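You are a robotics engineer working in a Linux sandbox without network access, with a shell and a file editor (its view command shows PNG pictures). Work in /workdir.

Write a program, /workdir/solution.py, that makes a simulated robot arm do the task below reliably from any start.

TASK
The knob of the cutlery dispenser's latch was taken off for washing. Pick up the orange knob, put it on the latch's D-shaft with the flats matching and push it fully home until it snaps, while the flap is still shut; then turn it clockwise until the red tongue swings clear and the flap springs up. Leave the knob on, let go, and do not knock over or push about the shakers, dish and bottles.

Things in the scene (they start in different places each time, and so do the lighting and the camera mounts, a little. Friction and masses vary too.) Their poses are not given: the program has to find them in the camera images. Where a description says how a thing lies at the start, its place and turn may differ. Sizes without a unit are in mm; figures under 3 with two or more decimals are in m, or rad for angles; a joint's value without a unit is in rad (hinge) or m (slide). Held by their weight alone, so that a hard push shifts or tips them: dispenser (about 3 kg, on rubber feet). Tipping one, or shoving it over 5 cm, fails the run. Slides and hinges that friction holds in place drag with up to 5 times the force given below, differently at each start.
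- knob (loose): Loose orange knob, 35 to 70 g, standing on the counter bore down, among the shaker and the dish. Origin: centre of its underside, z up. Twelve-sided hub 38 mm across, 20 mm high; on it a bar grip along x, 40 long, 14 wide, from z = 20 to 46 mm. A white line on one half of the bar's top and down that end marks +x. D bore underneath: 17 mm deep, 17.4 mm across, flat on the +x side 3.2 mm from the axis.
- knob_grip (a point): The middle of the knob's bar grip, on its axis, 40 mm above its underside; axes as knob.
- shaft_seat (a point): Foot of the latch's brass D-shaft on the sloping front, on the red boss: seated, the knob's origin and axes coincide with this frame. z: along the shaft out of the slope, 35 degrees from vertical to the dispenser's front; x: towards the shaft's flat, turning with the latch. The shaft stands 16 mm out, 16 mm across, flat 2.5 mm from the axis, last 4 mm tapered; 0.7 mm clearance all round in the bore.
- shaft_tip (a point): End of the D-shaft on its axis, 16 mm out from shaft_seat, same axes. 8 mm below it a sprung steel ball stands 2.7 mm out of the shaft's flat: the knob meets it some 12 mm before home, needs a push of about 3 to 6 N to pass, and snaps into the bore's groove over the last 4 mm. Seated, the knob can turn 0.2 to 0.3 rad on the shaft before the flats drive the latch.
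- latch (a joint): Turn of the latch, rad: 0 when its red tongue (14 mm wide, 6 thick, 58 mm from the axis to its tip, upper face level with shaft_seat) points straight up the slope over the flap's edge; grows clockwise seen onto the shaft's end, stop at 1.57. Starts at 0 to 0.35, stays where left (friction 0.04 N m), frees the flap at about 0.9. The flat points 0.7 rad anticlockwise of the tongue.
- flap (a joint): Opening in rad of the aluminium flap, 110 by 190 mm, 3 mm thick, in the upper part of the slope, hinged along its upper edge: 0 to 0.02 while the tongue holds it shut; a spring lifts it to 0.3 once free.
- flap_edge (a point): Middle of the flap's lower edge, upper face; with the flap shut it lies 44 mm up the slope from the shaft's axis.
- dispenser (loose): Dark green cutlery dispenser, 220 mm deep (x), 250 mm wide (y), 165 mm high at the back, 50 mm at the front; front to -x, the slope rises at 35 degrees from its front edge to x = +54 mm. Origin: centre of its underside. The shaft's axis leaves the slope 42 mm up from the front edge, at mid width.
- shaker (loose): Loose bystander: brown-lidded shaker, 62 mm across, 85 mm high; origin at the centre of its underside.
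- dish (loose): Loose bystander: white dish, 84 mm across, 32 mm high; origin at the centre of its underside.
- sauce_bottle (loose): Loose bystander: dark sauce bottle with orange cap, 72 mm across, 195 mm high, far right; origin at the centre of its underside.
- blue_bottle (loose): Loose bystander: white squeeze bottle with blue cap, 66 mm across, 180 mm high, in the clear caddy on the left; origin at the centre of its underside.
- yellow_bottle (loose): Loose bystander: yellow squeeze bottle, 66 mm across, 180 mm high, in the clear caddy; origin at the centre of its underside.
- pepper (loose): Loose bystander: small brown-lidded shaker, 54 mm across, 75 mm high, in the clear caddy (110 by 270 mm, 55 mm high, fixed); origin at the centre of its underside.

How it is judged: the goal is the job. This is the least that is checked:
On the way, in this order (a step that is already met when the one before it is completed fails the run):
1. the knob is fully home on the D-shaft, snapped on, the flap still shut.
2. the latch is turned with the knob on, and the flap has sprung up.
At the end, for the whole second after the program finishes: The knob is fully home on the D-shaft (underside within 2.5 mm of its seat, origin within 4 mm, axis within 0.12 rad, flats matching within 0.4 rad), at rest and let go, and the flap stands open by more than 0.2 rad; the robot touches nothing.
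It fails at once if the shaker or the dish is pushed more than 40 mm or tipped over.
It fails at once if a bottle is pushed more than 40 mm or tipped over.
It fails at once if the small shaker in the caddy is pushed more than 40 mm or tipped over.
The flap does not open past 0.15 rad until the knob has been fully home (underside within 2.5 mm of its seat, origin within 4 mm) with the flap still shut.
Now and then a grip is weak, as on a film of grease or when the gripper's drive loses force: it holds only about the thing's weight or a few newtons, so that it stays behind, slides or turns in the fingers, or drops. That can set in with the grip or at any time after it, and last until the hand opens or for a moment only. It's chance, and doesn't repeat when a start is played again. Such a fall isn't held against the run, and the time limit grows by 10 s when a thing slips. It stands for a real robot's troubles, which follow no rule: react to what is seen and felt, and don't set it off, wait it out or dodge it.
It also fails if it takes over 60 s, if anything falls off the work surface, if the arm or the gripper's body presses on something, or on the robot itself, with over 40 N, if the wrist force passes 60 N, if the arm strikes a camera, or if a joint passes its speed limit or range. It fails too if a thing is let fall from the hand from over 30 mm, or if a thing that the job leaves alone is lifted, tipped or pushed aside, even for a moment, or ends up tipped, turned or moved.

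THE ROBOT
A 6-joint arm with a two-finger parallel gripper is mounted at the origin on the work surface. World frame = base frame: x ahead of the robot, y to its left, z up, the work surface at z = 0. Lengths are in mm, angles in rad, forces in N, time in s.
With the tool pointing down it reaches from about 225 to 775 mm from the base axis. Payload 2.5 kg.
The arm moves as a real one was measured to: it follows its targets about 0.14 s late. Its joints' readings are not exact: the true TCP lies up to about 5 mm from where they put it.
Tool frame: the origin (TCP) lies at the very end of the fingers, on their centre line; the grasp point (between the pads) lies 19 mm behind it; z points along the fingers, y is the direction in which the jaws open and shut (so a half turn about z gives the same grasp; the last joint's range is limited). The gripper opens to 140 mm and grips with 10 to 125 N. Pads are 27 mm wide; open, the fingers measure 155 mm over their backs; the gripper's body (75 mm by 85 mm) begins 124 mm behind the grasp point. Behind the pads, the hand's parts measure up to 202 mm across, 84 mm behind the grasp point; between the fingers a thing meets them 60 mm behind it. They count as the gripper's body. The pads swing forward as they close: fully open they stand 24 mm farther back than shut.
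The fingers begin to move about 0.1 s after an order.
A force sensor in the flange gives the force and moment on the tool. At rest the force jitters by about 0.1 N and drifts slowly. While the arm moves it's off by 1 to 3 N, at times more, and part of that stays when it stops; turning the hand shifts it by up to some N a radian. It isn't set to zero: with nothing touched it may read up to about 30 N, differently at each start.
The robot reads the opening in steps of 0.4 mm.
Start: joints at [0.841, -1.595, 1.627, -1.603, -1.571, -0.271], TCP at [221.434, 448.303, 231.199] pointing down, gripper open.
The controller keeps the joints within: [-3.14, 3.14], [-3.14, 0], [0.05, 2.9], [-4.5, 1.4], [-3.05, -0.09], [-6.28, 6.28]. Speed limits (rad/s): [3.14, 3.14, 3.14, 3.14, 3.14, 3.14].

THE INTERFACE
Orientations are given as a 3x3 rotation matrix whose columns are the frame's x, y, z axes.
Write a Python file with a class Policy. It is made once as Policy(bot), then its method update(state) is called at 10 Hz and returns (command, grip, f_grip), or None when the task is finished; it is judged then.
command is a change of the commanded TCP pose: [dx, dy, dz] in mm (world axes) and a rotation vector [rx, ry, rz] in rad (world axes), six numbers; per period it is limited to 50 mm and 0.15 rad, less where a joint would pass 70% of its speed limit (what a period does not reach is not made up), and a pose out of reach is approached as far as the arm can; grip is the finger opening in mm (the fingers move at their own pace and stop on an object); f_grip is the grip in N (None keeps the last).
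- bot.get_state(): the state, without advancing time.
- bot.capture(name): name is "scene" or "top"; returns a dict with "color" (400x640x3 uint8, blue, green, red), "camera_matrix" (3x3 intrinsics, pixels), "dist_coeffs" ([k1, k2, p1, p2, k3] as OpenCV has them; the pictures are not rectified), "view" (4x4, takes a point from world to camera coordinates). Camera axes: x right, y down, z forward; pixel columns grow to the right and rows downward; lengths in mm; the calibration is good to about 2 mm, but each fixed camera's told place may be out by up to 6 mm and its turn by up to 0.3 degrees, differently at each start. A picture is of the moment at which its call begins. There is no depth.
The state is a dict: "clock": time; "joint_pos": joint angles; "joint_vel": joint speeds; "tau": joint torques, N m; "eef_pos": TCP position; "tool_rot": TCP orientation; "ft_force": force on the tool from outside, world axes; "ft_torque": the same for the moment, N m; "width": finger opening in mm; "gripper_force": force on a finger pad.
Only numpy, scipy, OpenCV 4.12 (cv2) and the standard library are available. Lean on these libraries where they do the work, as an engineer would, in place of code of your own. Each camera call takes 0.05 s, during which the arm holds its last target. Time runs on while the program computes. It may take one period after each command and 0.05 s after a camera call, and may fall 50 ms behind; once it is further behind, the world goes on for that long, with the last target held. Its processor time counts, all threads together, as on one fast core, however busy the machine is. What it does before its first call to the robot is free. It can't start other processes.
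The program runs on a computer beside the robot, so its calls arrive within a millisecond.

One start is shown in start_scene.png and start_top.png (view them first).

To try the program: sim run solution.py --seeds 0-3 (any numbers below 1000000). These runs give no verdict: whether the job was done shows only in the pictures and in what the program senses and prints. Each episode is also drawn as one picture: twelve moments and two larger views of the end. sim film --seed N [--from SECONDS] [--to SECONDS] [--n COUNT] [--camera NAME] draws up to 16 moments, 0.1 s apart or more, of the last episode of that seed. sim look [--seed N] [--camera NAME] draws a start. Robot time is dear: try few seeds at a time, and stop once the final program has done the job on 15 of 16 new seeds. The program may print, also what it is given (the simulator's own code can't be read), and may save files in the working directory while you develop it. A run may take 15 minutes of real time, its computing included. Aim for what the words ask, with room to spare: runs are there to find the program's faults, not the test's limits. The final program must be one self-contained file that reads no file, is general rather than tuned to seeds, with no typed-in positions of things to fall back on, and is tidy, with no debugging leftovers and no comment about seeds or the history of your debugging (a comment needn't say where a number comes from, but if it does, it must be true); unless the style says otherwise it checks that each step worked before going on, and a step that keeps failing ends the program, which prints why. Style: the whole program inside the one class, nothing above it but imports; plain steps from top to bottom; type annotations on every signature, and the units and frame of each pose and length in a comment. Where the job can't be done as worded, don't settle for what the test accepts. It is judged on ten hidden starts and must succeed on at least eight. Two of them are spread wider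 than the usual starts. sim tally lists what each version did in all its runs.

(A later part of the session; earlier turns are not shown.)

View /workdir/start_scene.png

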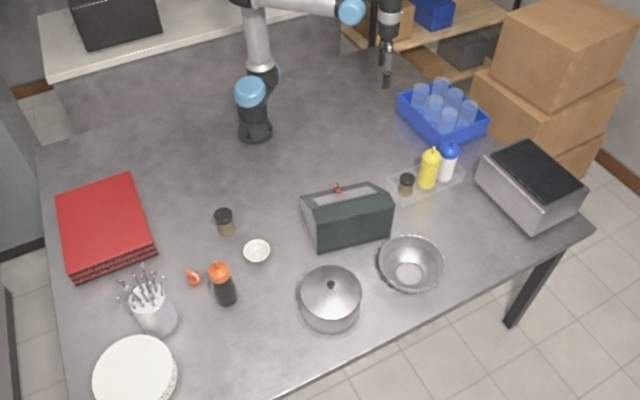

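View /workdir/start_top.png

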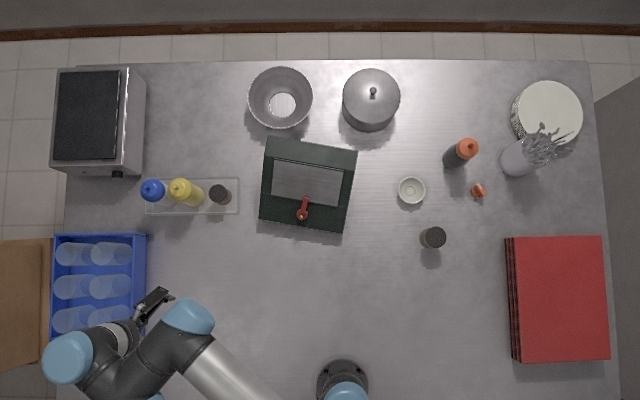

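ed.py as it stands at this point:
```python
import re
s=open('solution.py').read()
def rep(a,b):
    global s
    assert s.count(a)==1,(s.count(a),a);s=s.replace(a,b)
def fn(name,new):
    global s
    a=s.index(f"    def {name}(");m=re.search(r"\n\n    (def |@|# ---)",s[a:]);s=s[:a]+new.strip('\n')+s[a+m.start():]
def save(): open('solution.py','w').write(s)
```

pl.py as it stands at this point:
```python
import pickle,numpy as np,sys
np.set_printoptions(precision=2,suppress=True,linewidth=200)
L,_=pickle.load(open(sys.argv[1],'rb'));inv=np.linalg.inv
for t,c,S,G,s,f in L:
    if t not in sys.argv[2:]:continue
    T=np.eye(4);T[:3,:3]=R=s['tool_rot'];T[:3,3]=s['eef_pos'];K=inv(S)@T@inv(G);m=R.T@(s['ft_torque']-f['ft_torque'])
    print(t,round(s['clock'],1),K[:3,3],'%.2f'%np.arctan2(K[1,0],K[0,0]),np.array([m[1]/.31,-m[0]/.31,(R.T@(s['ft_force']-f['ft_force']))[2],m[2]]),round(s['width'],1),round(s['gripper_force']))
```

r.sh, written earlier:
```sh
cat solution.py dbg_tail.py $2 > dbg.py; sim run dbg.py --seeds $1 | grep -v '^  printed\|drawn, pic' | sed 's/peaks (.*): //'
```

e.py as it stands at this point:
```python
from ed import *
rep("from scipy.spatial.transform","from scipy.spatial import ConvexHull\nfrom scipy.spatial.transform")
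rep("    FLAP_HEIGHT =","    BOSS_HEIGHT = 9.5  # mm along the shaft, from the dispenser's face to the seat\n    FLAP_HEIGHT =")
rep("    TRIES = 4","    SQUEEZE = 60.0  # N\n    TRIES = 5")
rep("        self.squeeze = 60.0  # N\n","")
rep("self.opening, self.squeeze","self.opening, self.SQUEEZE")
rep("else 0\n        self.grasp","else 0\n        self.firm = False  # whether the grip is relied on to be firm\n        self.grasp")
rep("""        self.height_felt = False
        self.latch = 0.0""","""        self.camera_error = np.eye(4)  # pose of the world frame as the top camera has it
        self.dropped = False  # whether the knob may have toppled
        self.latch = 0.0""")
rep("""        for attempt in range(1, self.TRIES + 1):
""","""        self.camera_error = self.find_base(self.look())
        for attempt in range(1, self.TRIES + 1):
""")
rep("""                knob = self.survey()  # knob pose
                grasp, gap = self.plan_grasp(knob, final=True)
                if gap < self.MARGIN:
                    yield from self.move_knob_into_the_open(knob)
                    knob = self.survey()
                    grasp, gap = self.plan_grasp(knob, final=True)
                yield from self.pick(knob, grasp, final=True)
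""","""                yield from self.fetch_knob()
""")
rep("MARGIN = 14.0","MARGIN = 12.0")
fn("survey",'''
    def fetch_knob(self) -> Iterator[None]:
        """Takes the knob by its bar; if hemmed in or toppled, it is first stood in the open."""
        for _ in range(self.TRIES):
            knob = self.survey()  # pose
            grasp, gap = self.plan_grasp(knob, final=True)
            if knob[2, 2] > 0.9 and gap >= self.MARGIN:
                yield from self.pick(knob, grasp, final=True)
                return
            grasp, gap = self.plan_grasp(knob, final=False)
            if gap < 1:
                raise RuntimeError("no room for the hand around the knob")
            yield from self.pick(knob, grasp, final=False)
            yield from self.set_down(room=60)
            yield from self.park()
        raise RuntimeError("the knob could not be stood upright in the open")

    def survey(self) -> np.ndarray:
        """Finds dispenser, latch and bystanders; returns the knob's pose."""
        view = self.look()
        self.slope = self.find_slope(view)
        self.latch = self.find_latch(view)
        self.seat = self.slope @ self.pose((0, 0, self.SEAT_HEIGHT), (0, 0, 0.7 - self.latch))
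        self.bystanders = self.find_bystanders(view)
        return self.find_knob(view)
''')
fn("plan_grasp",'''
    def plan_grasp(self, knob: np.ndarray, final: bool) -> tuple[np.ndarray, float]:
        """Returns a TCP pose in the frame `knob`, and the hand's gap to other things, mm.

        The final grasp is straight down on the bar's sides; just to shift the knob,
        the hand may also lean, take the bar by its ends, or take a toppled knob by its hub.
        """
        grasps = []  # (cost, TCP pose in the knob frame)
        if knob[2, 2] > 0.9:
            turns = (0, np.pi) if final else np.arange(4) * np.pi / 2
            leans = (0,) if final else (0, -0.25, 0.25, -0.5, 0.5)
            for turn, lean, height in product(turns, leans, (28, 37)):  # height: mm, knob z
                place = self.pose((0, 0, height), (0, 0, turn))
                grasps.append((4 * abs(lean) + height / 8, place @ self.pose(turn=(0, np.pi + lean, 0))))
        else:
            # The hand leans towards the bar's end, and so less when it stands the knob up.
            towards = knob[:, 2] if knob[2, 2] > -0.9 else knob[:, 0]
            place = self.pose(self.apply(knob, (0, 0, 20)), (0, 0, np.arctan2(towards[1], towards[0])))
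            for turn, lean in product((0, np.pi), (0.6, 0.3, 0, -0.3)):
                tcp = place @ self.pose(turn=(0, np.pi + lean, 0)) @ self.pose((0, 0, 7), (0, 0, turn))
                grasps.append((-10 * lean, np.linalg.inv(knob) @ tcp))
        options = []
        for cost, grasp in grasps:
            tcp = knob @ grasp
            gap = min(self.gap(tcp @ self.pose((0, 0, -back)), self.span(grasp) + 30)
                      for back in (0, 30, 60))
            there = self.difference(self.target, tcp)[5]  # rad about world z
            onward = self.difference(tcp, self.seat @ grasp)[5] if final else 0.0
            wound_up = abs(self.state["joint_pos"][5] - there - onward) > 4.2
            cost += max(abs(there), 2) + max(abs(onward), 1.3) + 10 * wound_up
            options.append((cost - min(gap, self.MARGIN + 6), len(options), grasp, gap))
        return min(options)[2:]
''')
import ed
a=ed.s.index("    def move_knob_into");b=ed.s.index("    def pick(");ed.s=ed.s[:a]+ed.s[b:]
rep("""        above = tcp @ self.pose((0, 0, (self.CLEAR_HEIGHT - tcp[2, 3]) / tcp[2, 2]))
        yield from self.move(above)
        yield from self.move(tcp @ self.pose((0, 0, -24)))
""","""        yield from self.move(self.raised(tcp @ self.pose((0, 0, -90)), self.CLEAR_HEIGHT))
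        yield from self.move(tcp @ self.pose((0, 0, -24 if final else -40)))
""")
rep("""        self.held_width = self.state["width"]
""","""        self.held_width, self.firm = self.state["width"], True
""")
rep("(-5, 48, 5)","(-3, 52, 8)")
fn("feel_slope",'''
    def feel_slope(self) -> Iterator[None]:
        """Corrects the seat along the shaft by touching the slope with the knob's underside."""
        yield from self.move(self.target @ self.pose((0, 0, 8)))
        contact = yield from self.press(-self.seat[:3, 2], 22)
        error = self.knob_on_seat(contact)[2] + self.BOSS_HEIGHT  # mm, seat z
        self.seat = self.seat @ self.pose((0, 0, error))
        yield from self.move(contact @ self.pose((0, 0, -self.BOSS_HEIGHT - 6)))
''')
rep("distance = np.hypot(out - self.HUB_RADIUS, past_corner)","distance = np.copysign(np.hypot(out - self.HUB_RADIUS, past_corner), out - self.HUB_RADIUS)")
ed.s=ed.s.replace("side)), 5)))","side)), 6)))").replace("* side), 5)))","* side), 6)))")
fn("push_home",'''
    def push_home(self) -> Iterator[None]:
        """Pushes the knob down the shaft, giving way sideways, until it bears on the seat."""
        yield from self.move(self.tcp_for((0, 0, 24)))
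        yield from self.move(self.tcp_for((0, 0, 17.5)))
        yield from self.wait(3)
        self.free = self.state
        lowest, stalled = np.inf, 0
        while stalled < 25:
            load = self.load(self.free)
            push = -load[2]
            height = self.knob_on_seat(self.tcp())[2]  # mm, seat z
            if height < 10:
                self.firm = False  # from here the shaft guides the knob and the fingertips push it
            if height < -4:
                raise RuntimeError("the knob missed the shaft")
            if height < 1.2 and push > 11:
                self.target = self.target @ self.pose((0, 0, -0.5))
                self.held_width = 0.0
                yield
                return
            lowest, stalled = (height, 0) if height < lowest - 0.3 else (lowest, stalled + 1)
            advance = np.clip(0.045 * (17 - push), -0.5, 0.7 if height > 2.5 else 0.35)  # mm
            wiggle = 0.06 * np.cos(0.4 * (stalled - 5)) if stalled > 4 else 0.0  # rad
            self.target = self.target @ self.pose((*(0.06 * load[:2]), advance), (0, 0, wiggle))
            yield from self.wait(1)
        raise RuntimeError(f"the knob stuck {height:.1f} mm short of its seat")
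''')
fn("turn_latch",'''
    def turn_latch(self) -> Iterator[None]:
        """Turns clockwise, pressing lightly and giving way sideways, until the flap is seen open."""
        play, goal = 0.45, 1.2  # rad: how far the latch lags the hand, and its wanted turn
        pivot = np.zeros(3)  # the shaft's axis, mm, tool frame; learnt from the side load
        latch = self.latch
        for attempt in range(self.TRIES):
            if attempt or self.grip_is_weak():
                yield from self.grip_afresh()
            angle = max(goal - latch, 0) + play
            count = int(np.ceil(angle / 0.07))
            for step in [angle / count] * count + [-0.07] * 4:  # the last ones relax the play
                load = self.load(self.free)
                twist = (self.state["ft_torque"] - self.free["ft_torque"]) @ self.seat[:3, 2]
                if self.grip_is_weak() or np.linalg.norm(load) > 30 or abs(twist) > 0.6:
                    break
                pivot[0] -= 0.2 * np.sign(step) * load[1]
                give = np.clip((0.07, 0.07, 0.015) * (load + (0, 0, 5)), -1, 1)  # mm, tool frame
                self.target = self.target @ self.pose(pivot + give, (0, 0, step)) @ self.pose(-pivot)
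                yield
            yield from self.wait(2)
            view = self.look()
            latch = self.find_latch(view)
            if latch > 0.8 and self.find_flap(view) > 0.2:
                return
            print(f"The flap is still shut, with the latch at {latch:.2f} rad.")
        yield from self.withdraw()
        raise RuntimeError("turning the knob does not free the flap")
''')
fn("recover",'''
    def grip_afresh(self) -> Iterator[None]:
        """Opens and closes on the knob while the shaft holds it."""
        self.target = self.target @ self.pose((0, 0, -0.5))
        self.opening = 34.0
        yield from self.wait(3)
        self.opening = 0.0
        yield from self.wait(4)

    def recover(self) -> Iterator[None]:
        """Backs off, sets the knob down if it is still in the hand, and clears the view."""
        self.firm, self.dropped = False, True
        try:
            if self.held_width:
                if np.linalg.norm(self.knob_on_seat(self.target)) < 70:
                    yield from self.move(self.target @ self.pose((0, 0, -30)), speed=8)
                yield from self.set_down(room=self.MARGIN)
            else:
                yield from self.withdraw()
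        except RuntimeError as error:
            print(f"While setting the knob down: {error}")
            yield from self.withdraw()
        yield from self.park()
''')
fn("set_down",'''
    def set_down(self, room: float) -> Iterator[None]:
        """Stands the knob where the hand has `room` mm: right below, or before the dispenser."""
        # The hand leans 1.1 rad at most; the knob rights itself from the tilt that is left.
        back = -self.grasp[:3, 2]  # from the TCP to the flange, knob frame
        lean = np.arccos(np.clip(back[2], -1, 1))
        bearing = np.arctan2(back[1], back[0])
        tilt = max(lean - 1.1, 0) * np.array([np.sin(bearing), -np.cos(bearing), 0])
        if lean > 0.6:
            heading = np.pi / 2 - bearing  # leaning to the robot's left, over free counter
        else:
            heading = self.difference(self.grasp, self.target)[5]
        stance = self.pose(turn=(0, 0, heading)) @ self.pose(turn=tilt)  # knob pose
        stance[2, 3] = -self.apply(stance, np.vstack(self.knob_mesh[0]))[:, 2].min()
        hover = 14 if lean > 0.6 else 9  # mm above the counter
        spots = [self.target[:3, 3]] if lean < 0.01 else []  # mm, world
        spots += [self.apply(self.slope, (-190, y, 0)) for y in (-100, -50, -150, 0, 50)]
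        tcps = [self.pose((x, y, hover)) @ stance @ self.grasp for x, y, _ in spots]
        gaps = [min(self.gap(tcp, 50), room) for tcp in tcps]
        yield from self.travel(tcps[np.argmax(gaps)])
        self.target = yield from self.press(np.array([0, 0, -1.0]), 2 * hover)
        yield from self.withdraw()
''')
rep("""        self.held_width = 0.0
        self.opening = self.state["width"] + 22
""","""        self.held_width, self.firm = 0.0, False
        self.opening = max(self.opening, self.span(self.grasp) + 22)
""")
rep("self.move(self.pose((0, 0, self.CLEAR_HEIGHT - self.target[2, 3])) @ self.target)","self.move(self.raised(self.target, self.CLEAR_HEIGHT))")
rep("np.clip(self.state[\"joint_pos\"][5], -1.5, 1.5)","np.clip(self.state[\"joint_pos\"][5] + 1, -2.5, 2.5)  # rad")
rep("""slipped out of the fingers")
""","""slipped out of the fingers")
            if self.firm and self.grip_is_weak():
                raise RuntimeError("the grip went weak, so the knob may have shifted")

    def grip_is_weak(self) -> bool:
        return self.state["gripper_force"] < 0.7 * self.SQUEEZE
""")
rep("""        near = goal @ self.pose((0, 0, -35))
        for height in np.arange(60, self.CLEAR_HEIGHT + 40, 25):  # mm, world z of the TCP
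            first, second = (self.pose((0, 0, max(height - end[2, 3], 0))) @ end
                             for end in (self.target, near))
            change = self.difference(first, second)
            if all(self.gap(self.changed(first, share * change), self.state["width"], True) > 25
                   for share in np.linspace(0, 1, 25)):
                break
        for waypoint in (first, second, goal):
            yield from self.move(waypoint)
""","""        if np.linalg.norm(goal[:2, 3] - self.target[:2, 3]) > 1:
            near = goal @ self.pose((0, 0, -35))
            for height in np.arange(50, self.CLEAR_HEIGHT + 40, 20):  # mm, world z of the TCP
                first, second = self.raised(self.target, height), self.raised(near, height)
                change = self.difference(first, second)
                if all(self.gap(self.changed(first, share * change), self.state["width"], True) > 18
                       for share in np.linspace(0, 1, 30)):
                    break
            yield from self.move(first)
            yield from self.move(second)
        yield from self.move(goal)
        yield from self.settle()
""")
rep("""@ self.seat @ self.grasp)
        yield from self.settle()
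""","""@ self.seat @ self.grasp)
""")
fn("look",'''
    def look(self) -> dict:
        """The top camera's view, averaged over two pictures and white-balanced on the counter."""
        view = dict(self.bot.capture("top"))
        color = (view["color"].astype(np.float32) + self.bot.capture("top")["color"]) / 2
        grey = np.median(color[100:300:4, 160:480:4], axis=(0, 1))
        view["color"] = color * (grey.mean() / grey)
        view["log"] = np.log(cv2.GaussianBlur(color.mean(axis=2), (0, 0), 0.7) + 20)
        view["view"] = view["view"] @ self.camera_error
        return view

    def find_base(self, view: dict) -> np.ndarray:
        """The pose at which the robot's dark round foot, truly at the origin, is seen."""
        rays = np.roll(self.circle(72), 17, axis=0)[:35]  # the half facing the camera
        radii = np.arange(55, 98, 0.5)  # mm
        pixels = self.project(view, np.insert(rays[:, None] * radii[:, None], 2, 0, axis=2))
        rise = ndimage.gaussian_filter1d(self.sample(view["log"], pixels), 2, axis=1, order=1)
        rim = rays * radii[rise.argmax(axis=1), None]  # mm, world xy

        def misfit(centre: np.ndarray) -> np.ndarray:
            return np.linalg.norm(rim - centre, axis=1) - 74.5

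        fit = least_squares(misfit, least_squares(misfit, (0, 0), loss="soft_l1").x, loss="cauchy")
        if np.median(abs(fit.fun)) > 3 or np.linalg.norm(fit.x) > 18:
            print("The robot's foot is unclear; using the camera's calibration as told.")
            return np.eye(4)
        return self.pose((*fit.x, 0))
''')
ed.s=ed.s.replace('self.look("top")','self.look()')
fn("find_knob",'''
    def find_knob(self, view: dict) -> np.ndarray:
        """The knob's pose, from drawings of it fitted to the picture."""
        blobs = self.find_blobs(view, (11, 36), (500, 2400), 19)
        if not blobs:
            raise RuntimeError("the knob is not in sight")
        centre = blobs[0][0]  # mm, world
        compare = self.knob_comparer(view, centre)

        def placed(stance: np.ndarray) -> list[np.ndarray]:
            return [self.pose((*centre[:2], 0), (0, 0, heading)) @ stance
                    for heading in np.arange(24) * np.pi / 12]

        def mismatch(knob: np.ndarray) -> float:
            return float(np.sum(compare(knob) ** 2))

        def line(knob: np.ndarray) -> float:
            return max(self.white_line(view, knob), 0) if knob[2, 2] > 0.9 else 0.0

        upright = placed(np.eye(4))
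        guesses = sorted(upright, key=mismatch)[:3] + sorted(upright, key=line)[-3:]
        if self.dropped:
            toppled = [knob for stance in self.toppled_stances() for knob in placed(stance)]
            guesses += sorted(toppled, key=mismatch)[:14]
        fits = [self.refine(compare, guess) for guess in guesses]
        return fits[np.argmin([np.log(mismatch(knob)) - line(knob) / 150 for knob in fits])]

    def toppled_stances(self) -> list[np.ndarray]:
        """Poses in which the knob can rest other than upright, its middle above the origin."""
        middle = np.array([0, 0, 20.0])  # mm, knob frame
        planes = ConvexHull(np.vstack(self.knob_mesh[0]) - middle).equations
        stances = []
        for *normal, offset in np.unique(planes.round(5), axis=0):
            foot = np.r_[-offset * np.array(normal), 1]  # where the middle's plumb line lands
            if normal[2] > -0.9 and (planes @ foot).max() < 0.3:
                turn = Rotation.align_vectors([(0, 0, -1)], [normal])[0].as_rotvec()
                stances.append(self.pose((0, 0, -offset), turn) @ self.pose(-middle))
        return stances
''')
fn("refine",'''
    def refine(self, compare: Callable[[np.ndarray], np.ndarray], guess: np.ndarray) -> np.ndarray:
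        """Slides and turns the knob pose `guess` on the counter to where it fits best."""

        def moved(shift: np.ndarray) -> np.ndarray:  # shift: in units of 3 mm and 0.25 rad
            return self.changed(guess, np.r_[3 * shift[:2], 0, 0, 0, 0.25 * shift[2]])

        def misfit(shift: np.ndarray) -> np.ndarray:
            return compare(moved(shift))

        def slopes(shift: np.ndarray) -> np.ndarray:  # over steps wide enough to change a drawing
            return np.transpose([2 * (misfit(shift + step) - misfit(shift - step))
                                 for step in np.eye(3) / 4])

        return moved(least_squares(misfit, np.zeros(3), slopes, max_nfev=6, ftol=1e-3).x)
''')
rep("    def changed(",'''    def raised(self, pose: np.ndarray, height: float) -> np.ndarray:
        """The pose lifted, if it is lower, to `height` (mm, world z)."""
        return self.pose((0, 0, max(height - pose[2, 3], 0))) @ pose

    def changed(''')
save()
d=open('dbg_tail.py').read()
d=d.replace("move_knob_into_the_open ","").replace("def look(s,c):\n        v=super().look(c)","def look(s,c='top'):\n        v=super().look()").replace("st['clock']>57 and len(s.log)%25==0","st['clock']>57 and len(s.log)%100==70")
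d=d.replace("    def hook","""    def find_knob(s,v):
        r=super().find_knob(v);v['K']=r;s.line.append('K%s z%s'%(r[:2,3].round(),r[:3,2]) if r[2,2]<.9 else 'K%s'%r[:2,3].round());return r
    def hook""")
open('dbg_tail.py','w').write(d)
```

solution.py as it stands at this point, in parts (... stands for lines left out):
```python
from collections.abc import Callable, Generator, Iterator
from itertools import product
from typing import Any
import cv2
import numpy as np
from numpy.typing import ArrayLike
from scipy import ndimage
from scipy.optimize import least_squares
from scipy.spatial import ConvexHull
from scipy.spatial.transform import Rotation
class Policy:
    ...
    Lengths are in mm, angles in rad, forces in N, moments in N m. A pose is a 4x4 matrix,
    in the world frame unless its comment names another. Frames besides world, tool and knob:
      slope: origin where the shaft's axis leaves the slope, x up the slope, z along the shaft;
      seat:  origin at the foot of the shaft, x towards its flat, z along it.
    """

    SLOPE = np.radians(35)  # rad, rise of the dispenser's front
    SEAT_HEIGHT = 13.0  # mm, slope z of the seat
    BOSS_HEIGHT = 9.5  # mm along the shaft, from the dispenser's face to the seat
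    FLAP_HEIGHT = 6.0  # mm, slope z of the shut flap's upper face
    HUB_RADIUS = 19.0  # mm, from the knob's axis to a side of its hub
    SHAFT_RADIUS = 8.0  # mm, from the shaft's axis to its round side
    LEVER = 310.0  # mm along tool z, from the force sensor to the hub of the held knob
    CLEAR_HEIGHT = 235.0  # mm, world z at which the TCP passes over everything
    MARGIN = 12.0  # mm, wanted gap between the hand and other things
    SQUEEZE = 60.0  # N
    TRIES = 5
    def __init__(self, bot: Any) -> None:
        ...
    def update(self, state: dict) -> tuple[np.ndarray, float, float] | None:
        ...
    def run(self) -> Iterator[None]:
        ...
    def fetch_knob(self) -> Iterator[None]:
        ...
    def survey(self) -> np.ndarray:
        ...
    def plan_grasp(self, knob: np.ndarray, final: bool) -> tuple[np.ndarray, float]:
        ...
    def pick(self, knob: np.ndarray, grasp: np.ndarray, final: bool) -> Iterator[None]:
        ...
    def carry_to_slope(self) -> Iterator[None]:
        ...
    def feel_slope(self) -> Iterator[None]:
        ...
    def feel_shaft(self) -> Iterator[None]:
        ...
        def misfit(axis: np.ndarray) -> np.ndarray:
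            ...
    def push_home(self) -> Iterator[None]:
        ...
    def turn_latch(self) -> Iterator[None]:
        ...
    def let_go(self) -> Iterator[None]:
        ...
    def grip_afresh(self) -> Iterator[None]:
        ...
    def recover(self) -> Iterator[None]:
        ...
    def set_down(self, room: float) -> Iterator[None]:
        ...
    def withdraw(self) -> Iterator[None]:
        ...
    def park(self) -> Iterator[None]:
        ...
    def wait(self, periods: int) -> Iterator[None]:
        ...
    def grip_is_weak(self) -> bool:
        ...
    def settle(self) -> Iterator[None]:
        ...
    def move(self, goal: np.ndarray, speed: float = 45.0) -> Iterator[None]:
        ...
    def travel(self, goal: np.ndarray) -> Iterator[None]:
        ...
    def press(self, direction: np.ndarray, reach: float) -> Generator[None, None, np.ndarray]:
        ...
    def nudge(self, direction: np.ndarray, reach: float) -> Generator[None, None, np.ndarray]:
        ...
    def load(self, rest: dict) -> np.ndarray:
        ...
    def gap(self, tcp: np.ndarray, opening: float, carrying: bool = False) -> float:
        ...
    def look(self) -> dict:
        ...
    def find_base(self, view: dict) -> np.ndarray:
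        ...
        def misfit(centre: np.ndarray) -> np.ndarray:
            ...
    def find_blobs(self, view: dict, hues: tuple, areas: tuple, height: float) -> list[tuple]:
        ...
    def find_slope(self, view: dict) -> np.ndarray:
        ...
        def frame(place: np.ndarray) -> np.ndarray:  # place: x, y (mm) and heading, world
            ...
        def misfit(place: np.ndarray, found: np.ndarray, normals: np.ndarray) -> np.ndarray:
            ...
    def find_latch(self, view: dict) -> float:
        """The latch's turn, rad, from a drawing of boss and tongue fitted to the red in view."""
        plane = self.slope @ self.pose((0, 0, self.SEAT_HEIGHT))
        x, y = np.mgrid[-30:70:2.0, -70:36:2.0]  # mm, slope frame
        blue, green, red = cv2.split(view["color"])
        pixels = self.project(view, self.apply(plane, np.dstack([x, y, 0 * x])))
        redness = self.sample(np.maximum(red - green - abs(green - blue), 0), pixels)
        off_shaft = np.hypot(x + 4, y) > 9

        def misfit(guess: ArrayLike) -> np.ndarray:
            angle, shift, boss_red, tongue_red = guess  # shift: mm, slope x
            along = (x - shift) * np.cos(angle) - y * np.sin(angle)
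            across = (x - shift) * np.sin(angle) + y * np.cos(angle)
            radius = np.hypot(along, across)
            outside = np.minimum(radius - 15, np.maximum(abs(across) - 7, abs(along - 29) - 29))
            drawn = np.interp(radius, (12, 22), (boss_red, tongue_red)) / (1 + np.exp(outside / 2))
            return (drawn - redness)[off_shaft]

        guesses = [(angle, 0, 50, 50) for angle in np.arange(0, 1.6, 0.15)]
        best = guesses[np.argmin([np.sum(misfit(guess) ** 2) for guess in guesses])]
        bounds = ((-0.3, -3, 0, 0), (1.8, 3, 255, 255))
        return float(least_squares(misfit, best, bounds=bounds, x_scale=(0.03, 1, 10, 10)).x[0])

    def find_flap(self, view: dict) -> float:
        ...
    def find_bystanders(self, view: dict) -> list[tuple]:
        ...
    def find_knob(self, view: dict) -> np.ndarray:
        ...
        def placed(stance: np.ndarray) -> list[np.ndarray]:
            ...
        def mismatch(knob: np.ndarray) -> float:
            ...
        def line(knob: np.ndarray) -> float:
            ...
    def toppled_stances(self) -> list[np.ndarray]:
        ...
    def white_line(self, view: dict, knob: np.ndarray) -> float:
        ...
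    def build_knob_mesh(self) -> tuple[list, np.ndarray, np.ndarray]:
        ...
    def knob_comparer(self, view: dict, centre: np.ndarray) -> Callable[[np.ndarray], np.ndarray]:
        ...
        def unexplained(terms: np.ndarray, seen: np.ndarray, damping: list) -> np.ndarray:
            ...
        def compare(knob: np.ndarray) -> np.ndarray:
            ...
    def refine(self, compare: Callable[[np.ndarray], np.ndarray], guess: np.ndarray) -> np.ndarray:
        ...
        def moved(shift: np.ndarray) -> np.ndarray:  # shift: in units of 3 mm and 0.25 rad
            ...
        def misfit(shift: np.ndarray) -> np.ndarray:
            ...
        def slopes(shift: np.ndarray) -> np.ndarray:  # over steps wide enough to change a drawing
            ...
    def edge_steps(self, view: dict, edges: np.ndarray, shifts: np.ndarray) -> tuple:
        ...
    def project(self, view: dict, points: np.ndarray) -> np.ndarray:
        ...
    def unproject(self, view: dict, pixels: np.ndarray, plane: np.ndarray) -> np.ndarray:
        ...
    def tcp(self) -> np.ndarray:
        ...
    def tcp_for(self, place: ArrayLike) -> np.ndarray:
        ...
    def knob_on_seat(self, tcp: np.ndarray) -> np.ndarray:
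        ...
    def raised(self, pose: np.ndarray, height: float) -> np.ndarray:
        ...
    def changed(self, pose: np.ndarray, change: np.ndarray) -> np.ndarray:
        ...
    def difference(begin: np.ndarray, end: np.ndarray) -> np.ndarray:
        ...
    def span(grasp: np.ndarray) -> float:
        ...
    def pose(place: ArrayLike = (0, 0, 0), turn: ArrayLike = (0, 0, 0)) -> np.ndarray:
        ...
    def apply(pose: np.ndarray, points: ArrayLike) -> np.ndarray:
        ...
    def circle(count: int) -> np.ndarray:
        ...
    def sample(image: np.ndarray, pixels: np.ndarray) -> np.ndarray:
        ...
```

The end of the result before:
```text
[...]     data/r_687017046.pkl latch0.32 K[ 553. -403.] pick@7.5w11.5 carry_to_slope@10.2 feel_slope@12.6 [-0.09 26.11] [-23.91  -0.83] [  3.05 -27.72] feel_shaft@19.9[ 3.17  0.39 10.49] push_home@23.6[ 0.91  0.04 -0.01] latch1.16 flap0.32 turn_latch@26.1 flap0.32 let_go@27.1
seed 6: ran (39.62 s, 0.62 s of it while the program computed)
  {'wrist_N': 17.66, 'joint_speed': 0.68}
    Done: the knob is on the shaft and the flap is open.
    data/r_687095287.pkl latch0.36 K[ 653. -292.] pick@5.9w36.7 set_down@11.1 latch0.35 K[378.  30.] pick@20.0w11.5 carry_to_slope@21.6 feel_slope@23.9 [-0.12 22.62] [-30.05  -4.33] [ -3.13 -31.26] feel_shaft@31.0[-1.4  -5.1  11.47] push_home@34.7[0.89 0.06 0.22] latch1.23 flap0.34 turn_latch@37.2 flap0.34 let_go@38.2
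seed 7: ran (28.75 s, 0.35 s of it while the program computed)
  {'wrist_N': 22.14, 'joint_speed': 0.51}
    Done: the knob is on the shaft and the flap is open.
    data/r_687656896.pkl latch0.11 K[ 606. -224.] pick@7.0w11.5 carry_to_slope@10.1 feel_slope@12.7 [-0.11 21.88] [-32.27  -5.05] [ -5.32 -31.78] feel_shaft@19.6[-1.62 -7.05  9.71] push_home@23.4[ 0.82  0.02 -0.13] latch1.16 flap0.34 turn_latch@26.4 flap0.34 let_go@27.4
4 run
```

```bash
cd /workdir; cat > e.py <<'E'
from ed import *
import ed
rep("    BOSS_HEIGHT = 9.5  # mm along the shaft, from the dispenser's face to the seat\n","")
ed.s=ed.s.replace("BOSS_HEIGHT","SEAT_HEIGHT")
rep("SEAT_HEIGHT = 13.0","SEAT_HEIGHT = 9.5")
rep("((-0.3, -3, 0, 0), (1.8, 3, 255, 255))","((-0.3, -5, 0, 0), (1.8, 5, 255, 255))")
rep("(-3, 52, 8)","(-3, 52, 9)")
save()
E
python3 e.py; cat > topple.py <<'E'

B2=Policy
class Policy(B2):
    did=False
    def carry_to_slope(s):
        if s.did:
            yield from super().carry_to_slope();return
        s.did=True;rng=np.random.default_rng(int(s.latch*1e6)%1000);s.firm=False
        h=s.difference(s.grasp,s.target)[5]+rng.uniform(-.8,.8);a=rng.choice([0,np.pi])+rng.uniform(-.5,.5)
        x,y,_=s.apply(s.slope,(-170,-30,0))
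        yield from s.travel(s.pose((x,y,23),1.1*np.array([np.cos(a),np.sin(a),0]))@s.pose(turn=(0,0,h))@s.grasp)
        s.opening=70;s.held_width=0
        yield from s.wait(5)
        raise RuntimeError('test topple')
E
bash r.sh 8-11 topple.py
```

```text
seed 8: ran (58.51 s, 2.11 s of it while the program computed)
  {'wrist_N': 50.11, 'joint_speed': 0.69}
    Try 1 failed at 11.2 s: test topple
    Done: the knob is on the shaft and the flap is open.
    data/r_835030888.pkl latch0.32 K[ 539. -365.] pick@7.1w11.5 recover@15.0 latch0.32 K[394.  89.] z[-0.37  0.83 -0.42] pick@20.5w36.7 set_down@26.9 latch0.32 K[362. 137.] pick@37.5w11.5 carry_to_slope@40.5 feel_slope@42.4 [-0.08 25.17] [-24.99  -1.77] [  1.99 -28.63] feel_shaft@49.7[ 2.51 -0.86 11.81] push_home@53.5[ 0.89 -0.13 -0.44] latch1.07 flap0.30 turn_latch@56.1 flap0.30 let_go@57.1
seed 9: ran (54.37 s, 2.27 s of it while the program computed)
  {'wrist_N': 26.51, 'joint_speed': 0.69}
    Try 1 failed at 9.7 s: test topple
    Done: the knob is on the shaft and the flap is open.
    data/r_834977834.pkl latch0.25 K[ 475. -101.] pick@7.0w11.5 recover@13.4 latch0.25 K[429.   5.] z[ 0.65  0.75 -0.11] pick@19.5w37.5 set_down@26.1 latch0.26 K[402.  66.] pick@35.2w11.5 carry_to_slope@36.7 feel_slope@38.6 [ 0.14 25.31] [-27.82  -0.77] [ -0.65 -28.44] feel_shaft@45.6[-0.07 -1.76 11.55] push_home@49.4[ 0.83  0.07 -0.07] latch1.27 flap0.32 turn_latch@52.0 flap0.32 let_go@53.0
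seed 10: ran (57.98 s, 1.78 s of it while the program computed)
  {'wrist_N': 41.37, 'joint_speed': 0.69}
    Try 1 failed at 11.1 s: test topple
    The flap is still shut, with the latch at 0.72 rad.
    The flap is still shut, with the latch at 0.78 rad.
    Done: the knob is on the shaft and the flap is open.
    data/r_835004654.pkl latch0.17 K[ 611. -343.] pick@7.2w11.5 recover@15.0 latch0.17 K[405.  69.] z[-0.1   0.9  -0.42] pick@20.4w36.7 set_down@27.1 latch0.17 K[370. -21.] pick@37.1w11.5 carry_to_slope@38.7 feel_slope@40.7 [-0.07 26.33] [-27.24  -0.57] [ -0.3  -27.44] feel_shaft@47.8[ 0.07 -0.6  11.4 ] push_home@51.6[ 0.95 -0.18 -0.5 ] latch0.72 latch0.78 latch0.86 flap0.30 turn_latch@55.6 flap0.30 let_go@56.6
seed 11: ran (56.23 s, 1.93 s of it while the program computed)
  {'wrist_N': 23.99, 'joint_speed': 0.69}
    Try 1 failed at 10.0 s: test topple
    Done: the knob is on the shaft and the flap is open.
    data/r_834993031.pkl latch0.06 K[ 536. -148.] pick@6.7w11.5 recover@13.1 latch0.06 K[400. 123.] z[-0.03  0.91 -0.42] pick@18.5w36.7 set_down@25.0 latch0.06 K[335.  51.] pick@34.8w11.5 carry_to_slope@37.9 feel_slope@39.8 [-0.   24.06] [-27.8   -2.44] [ -0.76 -29.85] feel_shaft@47.1[ 1.09 -2.8  11.78] push_home@50.9[ 0.81  0.06 -0.16] latch1.21 flap0.32 turn_latch@53.8 flap0.32 let_go@54.8
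4 run
```

```bash
cd /workdir; cat > pk.py <<'E'
import pickle,numpy as np,sys
np.set_printoptions(precision=1,suppress=True,linewidth=200)
for n in sys.argv[1:]:
    L,_=pickle.load(open(f'data/r_{n}.pkl','rb'));F=np.array([l[4]['ft_force'] for l in L]);print(n)
    d=np.r_[0,0,np.linalg.norm(F[2:]-F[:-2],axis=1)];I=sorted({j for i in np.nonzero(d>19)[0] for j in range(i-2,i+2)})
    for i in I:s=L[i][4];print(L[i][0],round(s['clock'],1),s['eef_pos'],L[i][1][:3,3],F[i],s['width'])
E
python3 pk.py 835030888 835004654; python3 pl.py data/r_835004654.pkl turn_latch; ls -t pics | head -4
```

```bash
cd /workdir; sim film --seed 8 --from 18 --to 29 --n 12
```

```text
835030888
carry_to_slope 10.9 [385.7  79.7  32.4] [385.6  79.7  32.3] [-2.1  5.8  2.4] 33.761
carry_to_slope 11.0 [385.7  79.7  32.4] [385.6  79.7  32.3] [-3.8  0.6  9.6] 58.618
carry_to_slope 11.1 [386.   78.   34.3] [385.6  79.7  32.3] [-18.4 -18.   43. ] 69.006
carry_to_slope 11.2 [386.   78.   34.4] [385.6  79.7  32.3] [-18.2 -17.5  41.7] 69.37700000000001
recover 11.3 [386.   78.   34.4] [385.6  79.7  32.3] [-18.1 -17.5  41.6] 69.37700000000001
recover 11.5 [386.   78.   34.4] [385.6  79.7  32.3] [-18.2 -17.4  41.3] 69.37700000000001
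recover 11.6 [385.7  79.1  34.9] [383.2  88.3  36.9] [ -5.7 -18.   30.2] 69.37700000000001
recover 11.7 [383.9  87.2  37.3] [378.3 105.4  46. ] [-1.4  4.   3.6] 69.748
recover 11.8 [379.4 102.5  43.9] [370.9 131.1  59.6] [-2.7  4.3  1.4] 70.119
recover 11.9 [373.9 123.8  54.9] [366.  148.3  68.6] [-1.1  6.1  1.7] 70.119
835004654
carry_to_slope 10.8 [398.1  64.9  32.3] [398.1  64.9  32.3] [3.8 9.9 5.8] 33.761
carry_to_slope 10.9 [398.2  64.9  32.4] [398.1  64.9  32.3] [ 3.3 10.2  5.7] 58.618
carry_to_slope 11.0 [398.2  63.3  34.2] [398.1  64.9  32.3] [-7.5 -9.6 40.9] 69.37700000000001
carry_to_slope 11.1 [398.2  63.2  34.3] [398.1  64.9  32.3] [-7.1 -9.9 39.8] 69.37700000000001
recover 11.2 [398.2  63.2  34.3] [398.1  64.9  32.3] [-7.4 -9.8 39.6] 69.37700000000001
recover 11.4 [398.2  63.2  34.3] [398.1  64.9  32.3] [-7.2 -9.8 39.6] 69.37700000000001
recover 11.5 [398.2  64.3  34.8] [398.4  73.8  36.9] [ -1.1 -10.5  30.1] 69.37700000000001
recover 11.6 [398.5  72.6  37.1] [398.9  91.6  46. ] [3.7 8.8 4.9] 70.119
recover 11.7 [399.1  88.5  44.2] [399.7 118.3  59.6] [2.9 8.2 4.8] 70.119
recover 11.8 [400.2 110.5  55.2] [400.3 136.2  68.6] [ 3.7 10.8  5.2] 70.119
feel_slope 40.3 [531.5 110.2  91.1] [532.  110.1  90.4] [6.4 8.4 7.1] 11.501000000000001
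feel_slope 40.4 [531.9 110.1  90.5] [532.4 110.1  89.8] [4.7 8.5 8. ] 11.501000000000001
feel_slope 40.5 [532.5 110.2  90.6] [532.8 110.   89.2] [-7.1  9.5 20.5] 11.501000000000001
feel_slope 40.6 [532.  110.2  90.7] [528.1 110.7  96.5] [6.7 8.5 6.5] 11.501000000000001
turn_latch 51.7 [ 0.85 -0.15 -0.38] -0.01 [ 0.83 -0.17 -6.88 -0.03] 11.5 61
turn_latch 51.8 [ 0.65  0.02 -0.31] -0.06 [-0.47  0.06 -1.81 -0.02] 11.5 61
turn_latch 51.9 [ 0.44  0.11 -0.3 ] -0.12 [-0.32  0.17 -1.9  -0.03] 11.5 61
turn_latch 52.0 [ 0.55  0.15 -0.29] -0.18 [-1.79  0.47 -0.8  -0.06] 11.5 61
turn_latch 52.1 [ 0.78  0.14 -0.26] -0.25 [-2.88  0.45  0.74 -0.1 ] 11.5 60
turn_latch 52.2 [ 0.91  0.16 -0.32] -0.32 [-2.01  1.14 -2.42 -0.19] 11.5 61
turn_latch 52.3 [ 1.06  0.2  -0.36] -0.38 [-0.4   1.43 -5.63 -0.28] 11.5 61
turn_latch 52.4 [ 1.21  0.3  -0.39] -0.45 [ 0.48  1.43 -7.21 -0.38] 11.5 61
turn_latch 52.5 [ 1.28  0.4  -0.4 ] -0.52 [ 0.79  1.07 -7.08 -0.44] 11.5 61
turn_latch 52.6 [ 1.36  0.53 -0.37] -0.59 [ 0.33  0.62 -7.22 -0.46] 11.5 61
turn_latch 52.7 [ 1.43  0.62 -0.35] -0.65 [-0.24  0.2  -5.11 -0.47] 11.5 61
turn_latch 52.8 [ 1.46  0.71 -0.34] -0.72 [-0.74 -0.02 -4.46 -0.51] 11.5 61
turn_latch 52.9 [ 1.54  0.77 -0.34] -0.79 [-0.75 -0.32 -4.92 -0.55] 11.5 61
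turn_latch 53.0 [ 1.63  0.82 -0.34] -0.86 [-0.48 -0.5  -4.05 -0.57] 11.5 61
turn_latch 53.1 [ 1.7   0.87 -0.36] -0.92 [-0.28 -0.51 -5.05 -0.59] 11.5 61
turn_latch 53.2 [ 1.77  0.88 -0.37] -0.99 [-0.2  -0.56 -6.17 -0.64] 11.5 61
turn_latch 53.3 [ 1.87  0.88 -0.35] -1.05 [-0.22 -0.47 -6.25 -0.65] 11.5 61
turn_latch 53.4 [ 1.85  0.92 -0.36] -1.07 [-0.16 -0.49 -6.   -0.64] 11.5 61
turn_latch 53.6 [ 1.83  0.95 -0.33] -1.08 [-1.06  0.17 -3.43 -0.67] 11.5 61
turn_latch 53.7 [ 1.65  1.02 -0.18] -1.08 [-0.94  0.17 -0.2  -0.46] 32.6 0
turn_latch 53.8 [ 1.64  1.03 -0.08] -1.08 [-0.95  0.16  0.3  -0.45] 34.1 0
turn_latch 53.9 [ 1.65  0.99 -0.03] -1.08 [-0.88  0.13  0.34 -0.46] 34.1 0
turn_latch 54.0 [ 1.61  1.04 -0.02] -1.08 [-0.5   0.44 -6.04 -0.64] 12.6 33
turn_latch 54.1 [1.7  1.03 0.06] -1.08 [ 1.01 -1.07 -6.22 -0.54] 11.5 60
turn_latch 54.2 [1.72 1.04 0.07] -1.08 [ 0.96 -1.03 -6.   -0.54] 11.5 60
turn_latch 54.3 [1.71 1.02 0.07] -1.09 [ 0.71 -1.22 -5.91 -0.66] 11.5 60
turn_latch 54.4 [1.76 1.03 0.09] -1.12 [ 0.23 -0.48 -5.62 -0.67] 11.5 60
turn_latch 54.5 [1.74 1.04 0.09] -1.14 [ 0.12 -0.39 -4.83 -0.66] 11.5 60
turn_latch 54.7 [1.73 1.08 0.14] -1.14 [-0.6   0.33 -1.43 -0.65] 11.5 59
turn_latch 54.8 [1.6  1.08 0.32] -1.14 [-0.96  0.27 -0.02 -0.47] 32.6 0
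turn_latch 54.9 [1.62 1.09 0.44] -1.14 [-0.96  0.25  0.06 -0.48] 34.1 0
turn_latch 55.0 [1.63 1.05 0.49] -1.14 [-0.97  0.25  0.05 -0.48] 34.1 0
turn_latch 55.1 [1.59 1.08 0.47] -1.14 [-1.88  1.09 -3.67 -0.69] 12.6 32
turn_latch 55.2 [1.76 1.05 0.6 ] -1.14 [ 0.45 -0.71 -5.34 -0.56] 11.5 60
turn_latch 55.3 [1.77 1.07 0.61] -1.14 [ 0.38 -0.67 -5.23 -0.54] 11.5 60
turn_latch 55.4 [1.75 1.04 0.6 ] -1.15 [ 0.28 -0.89 -4.71 -0.64] 11.5 60
turn_latch 55.5 [1.78 1.   0.62] -1.19 [ 0.13 -0.69 -5.01 -0.64] 11.5 60
turn_latch 55.6 [1.79 1.07 0.62] -1.21 [ 0.15 -0.64 -4.81 -0.65] 11.5 60
film_25_11.png
film_25_10.png
film_25_9.png
film_25_8.png
```

```text
picture: /workdir/pics/part_0_8.png
```

View /workdir/pics/part_0_8.png

```bash
cd /workdir; cat > e.py <<'E'
from ed import *
rep("        latch = self.latch\n        for attempt","        for attempt")
rep("""            angle = max(goal - latch, 0) + play
            count = int(np.ceil(angle / 0.07))
""","""            turned = self.difference(self.target, self.seat @ self.grasp)[3:] @ self.seat[:3, 2]
            angle = goal - self.latch + play - turned  # rad, still to turn
            count = int(abs(angle) / 0.07) + 1
""")
rep("abs(twist) > 0.6","abs(twist) > 1.6")
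save()
E
python3 e.py; bash r.sh 20-27
```

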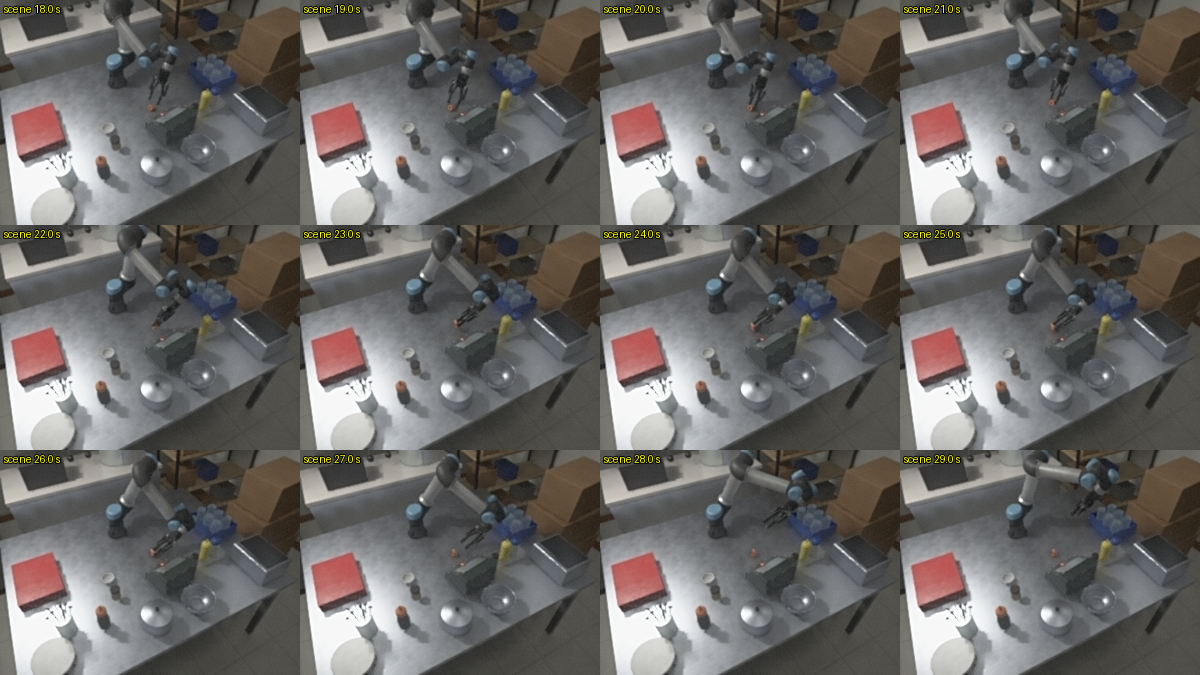

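```text
seed 20: ran (29.36 s, 0.26 s of it while the program computed)
  {'wrist_N': 25.18, 'joint_speed': 0.4}
    Done: the knob is on the shaft and the flap is open.
    data/r_190445209.pkl latch0.15 K[ 557. -110.] pick@7.9w11.5 carry_to_slope@11.7 feel_slope@13.6 [-0.1  23.99] [-32.4   -2.95] [ -5.46 -29.72] feel_shaft@20.4[-3.13 -5.26 12.13] push_home@24.2[ 0.89  0.02 -0.33] latch1.09 flap0.32 turn_latch@27.0 flap0.30 let_go@28.0
seed 21: ran (41.37 s, 0.47 s of it while the program computed)
  {'wrist_N': 24.9, 'joint_speed': 0.69}
    Done: the knob is on the shaft and the flap is open.
    data/r_190445676.pkl latch0.09 K[ 693. -120.] pick@5.7w11.1 set_down@11.2 latch0.09 K[380. -33.] pick@20.8w11.5 carry_to_slope@23.6 feel_slope@25.5 [-0.1  24.91] [-29.85  -2.01] [ -2.93 -28.79] feel_shaft@32.4[-1.22 -3.22 11.77] push_home@36.1[ 0.86 -0.1  -0.25] latch1.26 flap0.30 turn_latch@39.0 flap0.30 let_go@40.0
seed 22: ran (27.64 s, 0.34 s of it while the program computed)
  {'wrist_N': 23.47, 'joint_speed': 0.55}
    Done: the knob is on the shaft and the flap is open.
    data/r_190445408.pkl latch0.16 K[ 542. -321.] pick@7.1w11.5 carry_to_slope@10.0 feel_slope@11.9 [-0.02 25.52] [-30.    -1.42] [ -3.02 -28.15] feel_shaft@18.7[-1.9  -2.67 11.84] push_home@22.4[ 0.88 -0.02 -0.18] latch1.16 flap0.36 turn_latch@25.2 flap0.36 let_go@26.2
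seed 23: ran (26.86 s, 0.26 s of it while the program computed)
  {'wrist_N': 22.05, 'joint_speed': 0.65}
    Done: the knob is on the shaft and the flap is open.
    data/r_190444153.pkl latch0.24 K[ 474. -125.] pick@6.7w11.5 carry_to_slope@9.2 feel_slope@11.1 [-0.11 26.66] [-26.85  -0.29] [  0.03 -27.06] feel_shaft@18.0[ 0.22 -0.11 11.39] push_home@21.8[ 0.86 -0.14 -0.26] latch1.26 flap0.32 turn_latch@24.5 flap0.32 let_go@25.5
seed 24: ran (29.2 s, 0.2 s of it while the program computed)
  {'wrist_N': 16.0, 'joint_speed': 0.69}
    Done: the knob is on the shaft and the flap is open.
    data/r_234821238.pkl latch0.19 K[ 498. -360.] pick@7.0w11.5 carry_to_slope@11.1 feel_slope@13.1 [-0.04 23.38] [-26.87  -3.58] [  0.15 -30.45] feel_shaft@20.5[ 1.83 -3.03 10.53] push_home@24.1[ 0.91 -0.04  0.24] latch1.15 flap0.28 turn_latch@26.8 flap0.28 let_go@27.8
seed 25: stopped at 3.58 s: the force at the wrist passed 60 N (3.58 s, 0.31 s of it while the program computed)
  {'wrist_N': 63.43, 'joint_speed': 0.7}
seed 26: ran (27.92 s, 0.42 s of it while the program computed)
  {'wrist_N': 28.3, 'joint_speed': 0.51}
    Done: the knob is on the shaft and the flap is open.
    data/r_235749503.pkl latch0.29 K[ 460. -346.] pick@7.2w11.5 carry_to_slope@10.0 feel_slope@12.1 [-0.11 26.03] [-27.59  -0.92] [ -0.7  -27.68] feel_shaft@19.0[-0.21 -0.99 11.04] push_home@22.9[ 0.77 -0.04 -0.8 ] latch1.20 flap0.28 turn_latch@25.5 flap0.28 let_go@26.5
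seed 27: ran (29.12 s, 0.22 s of it while the program computed)
  {'wrist_N': 21.61, 'joint_speed': 0.63}
    Done: the knob is on the shaft and the flap is open.
    data/r_244296433.pkl latch0.35 K[ 636. -256.] pick@7.0w11.5 carry_to_slope@10.9 feel_slope@13.0 [-0.05 22.51] [-26.36  -4.42] [  0.6 -31.2] feel_shaft@20.4[ 2.11 -3.85 10.81] push_home@24.2[ 0.88  0.04 -0.29] latch1.26 flap0.32 turn_latch@26.7 flap0.32 let_go@27.7
8 run
```

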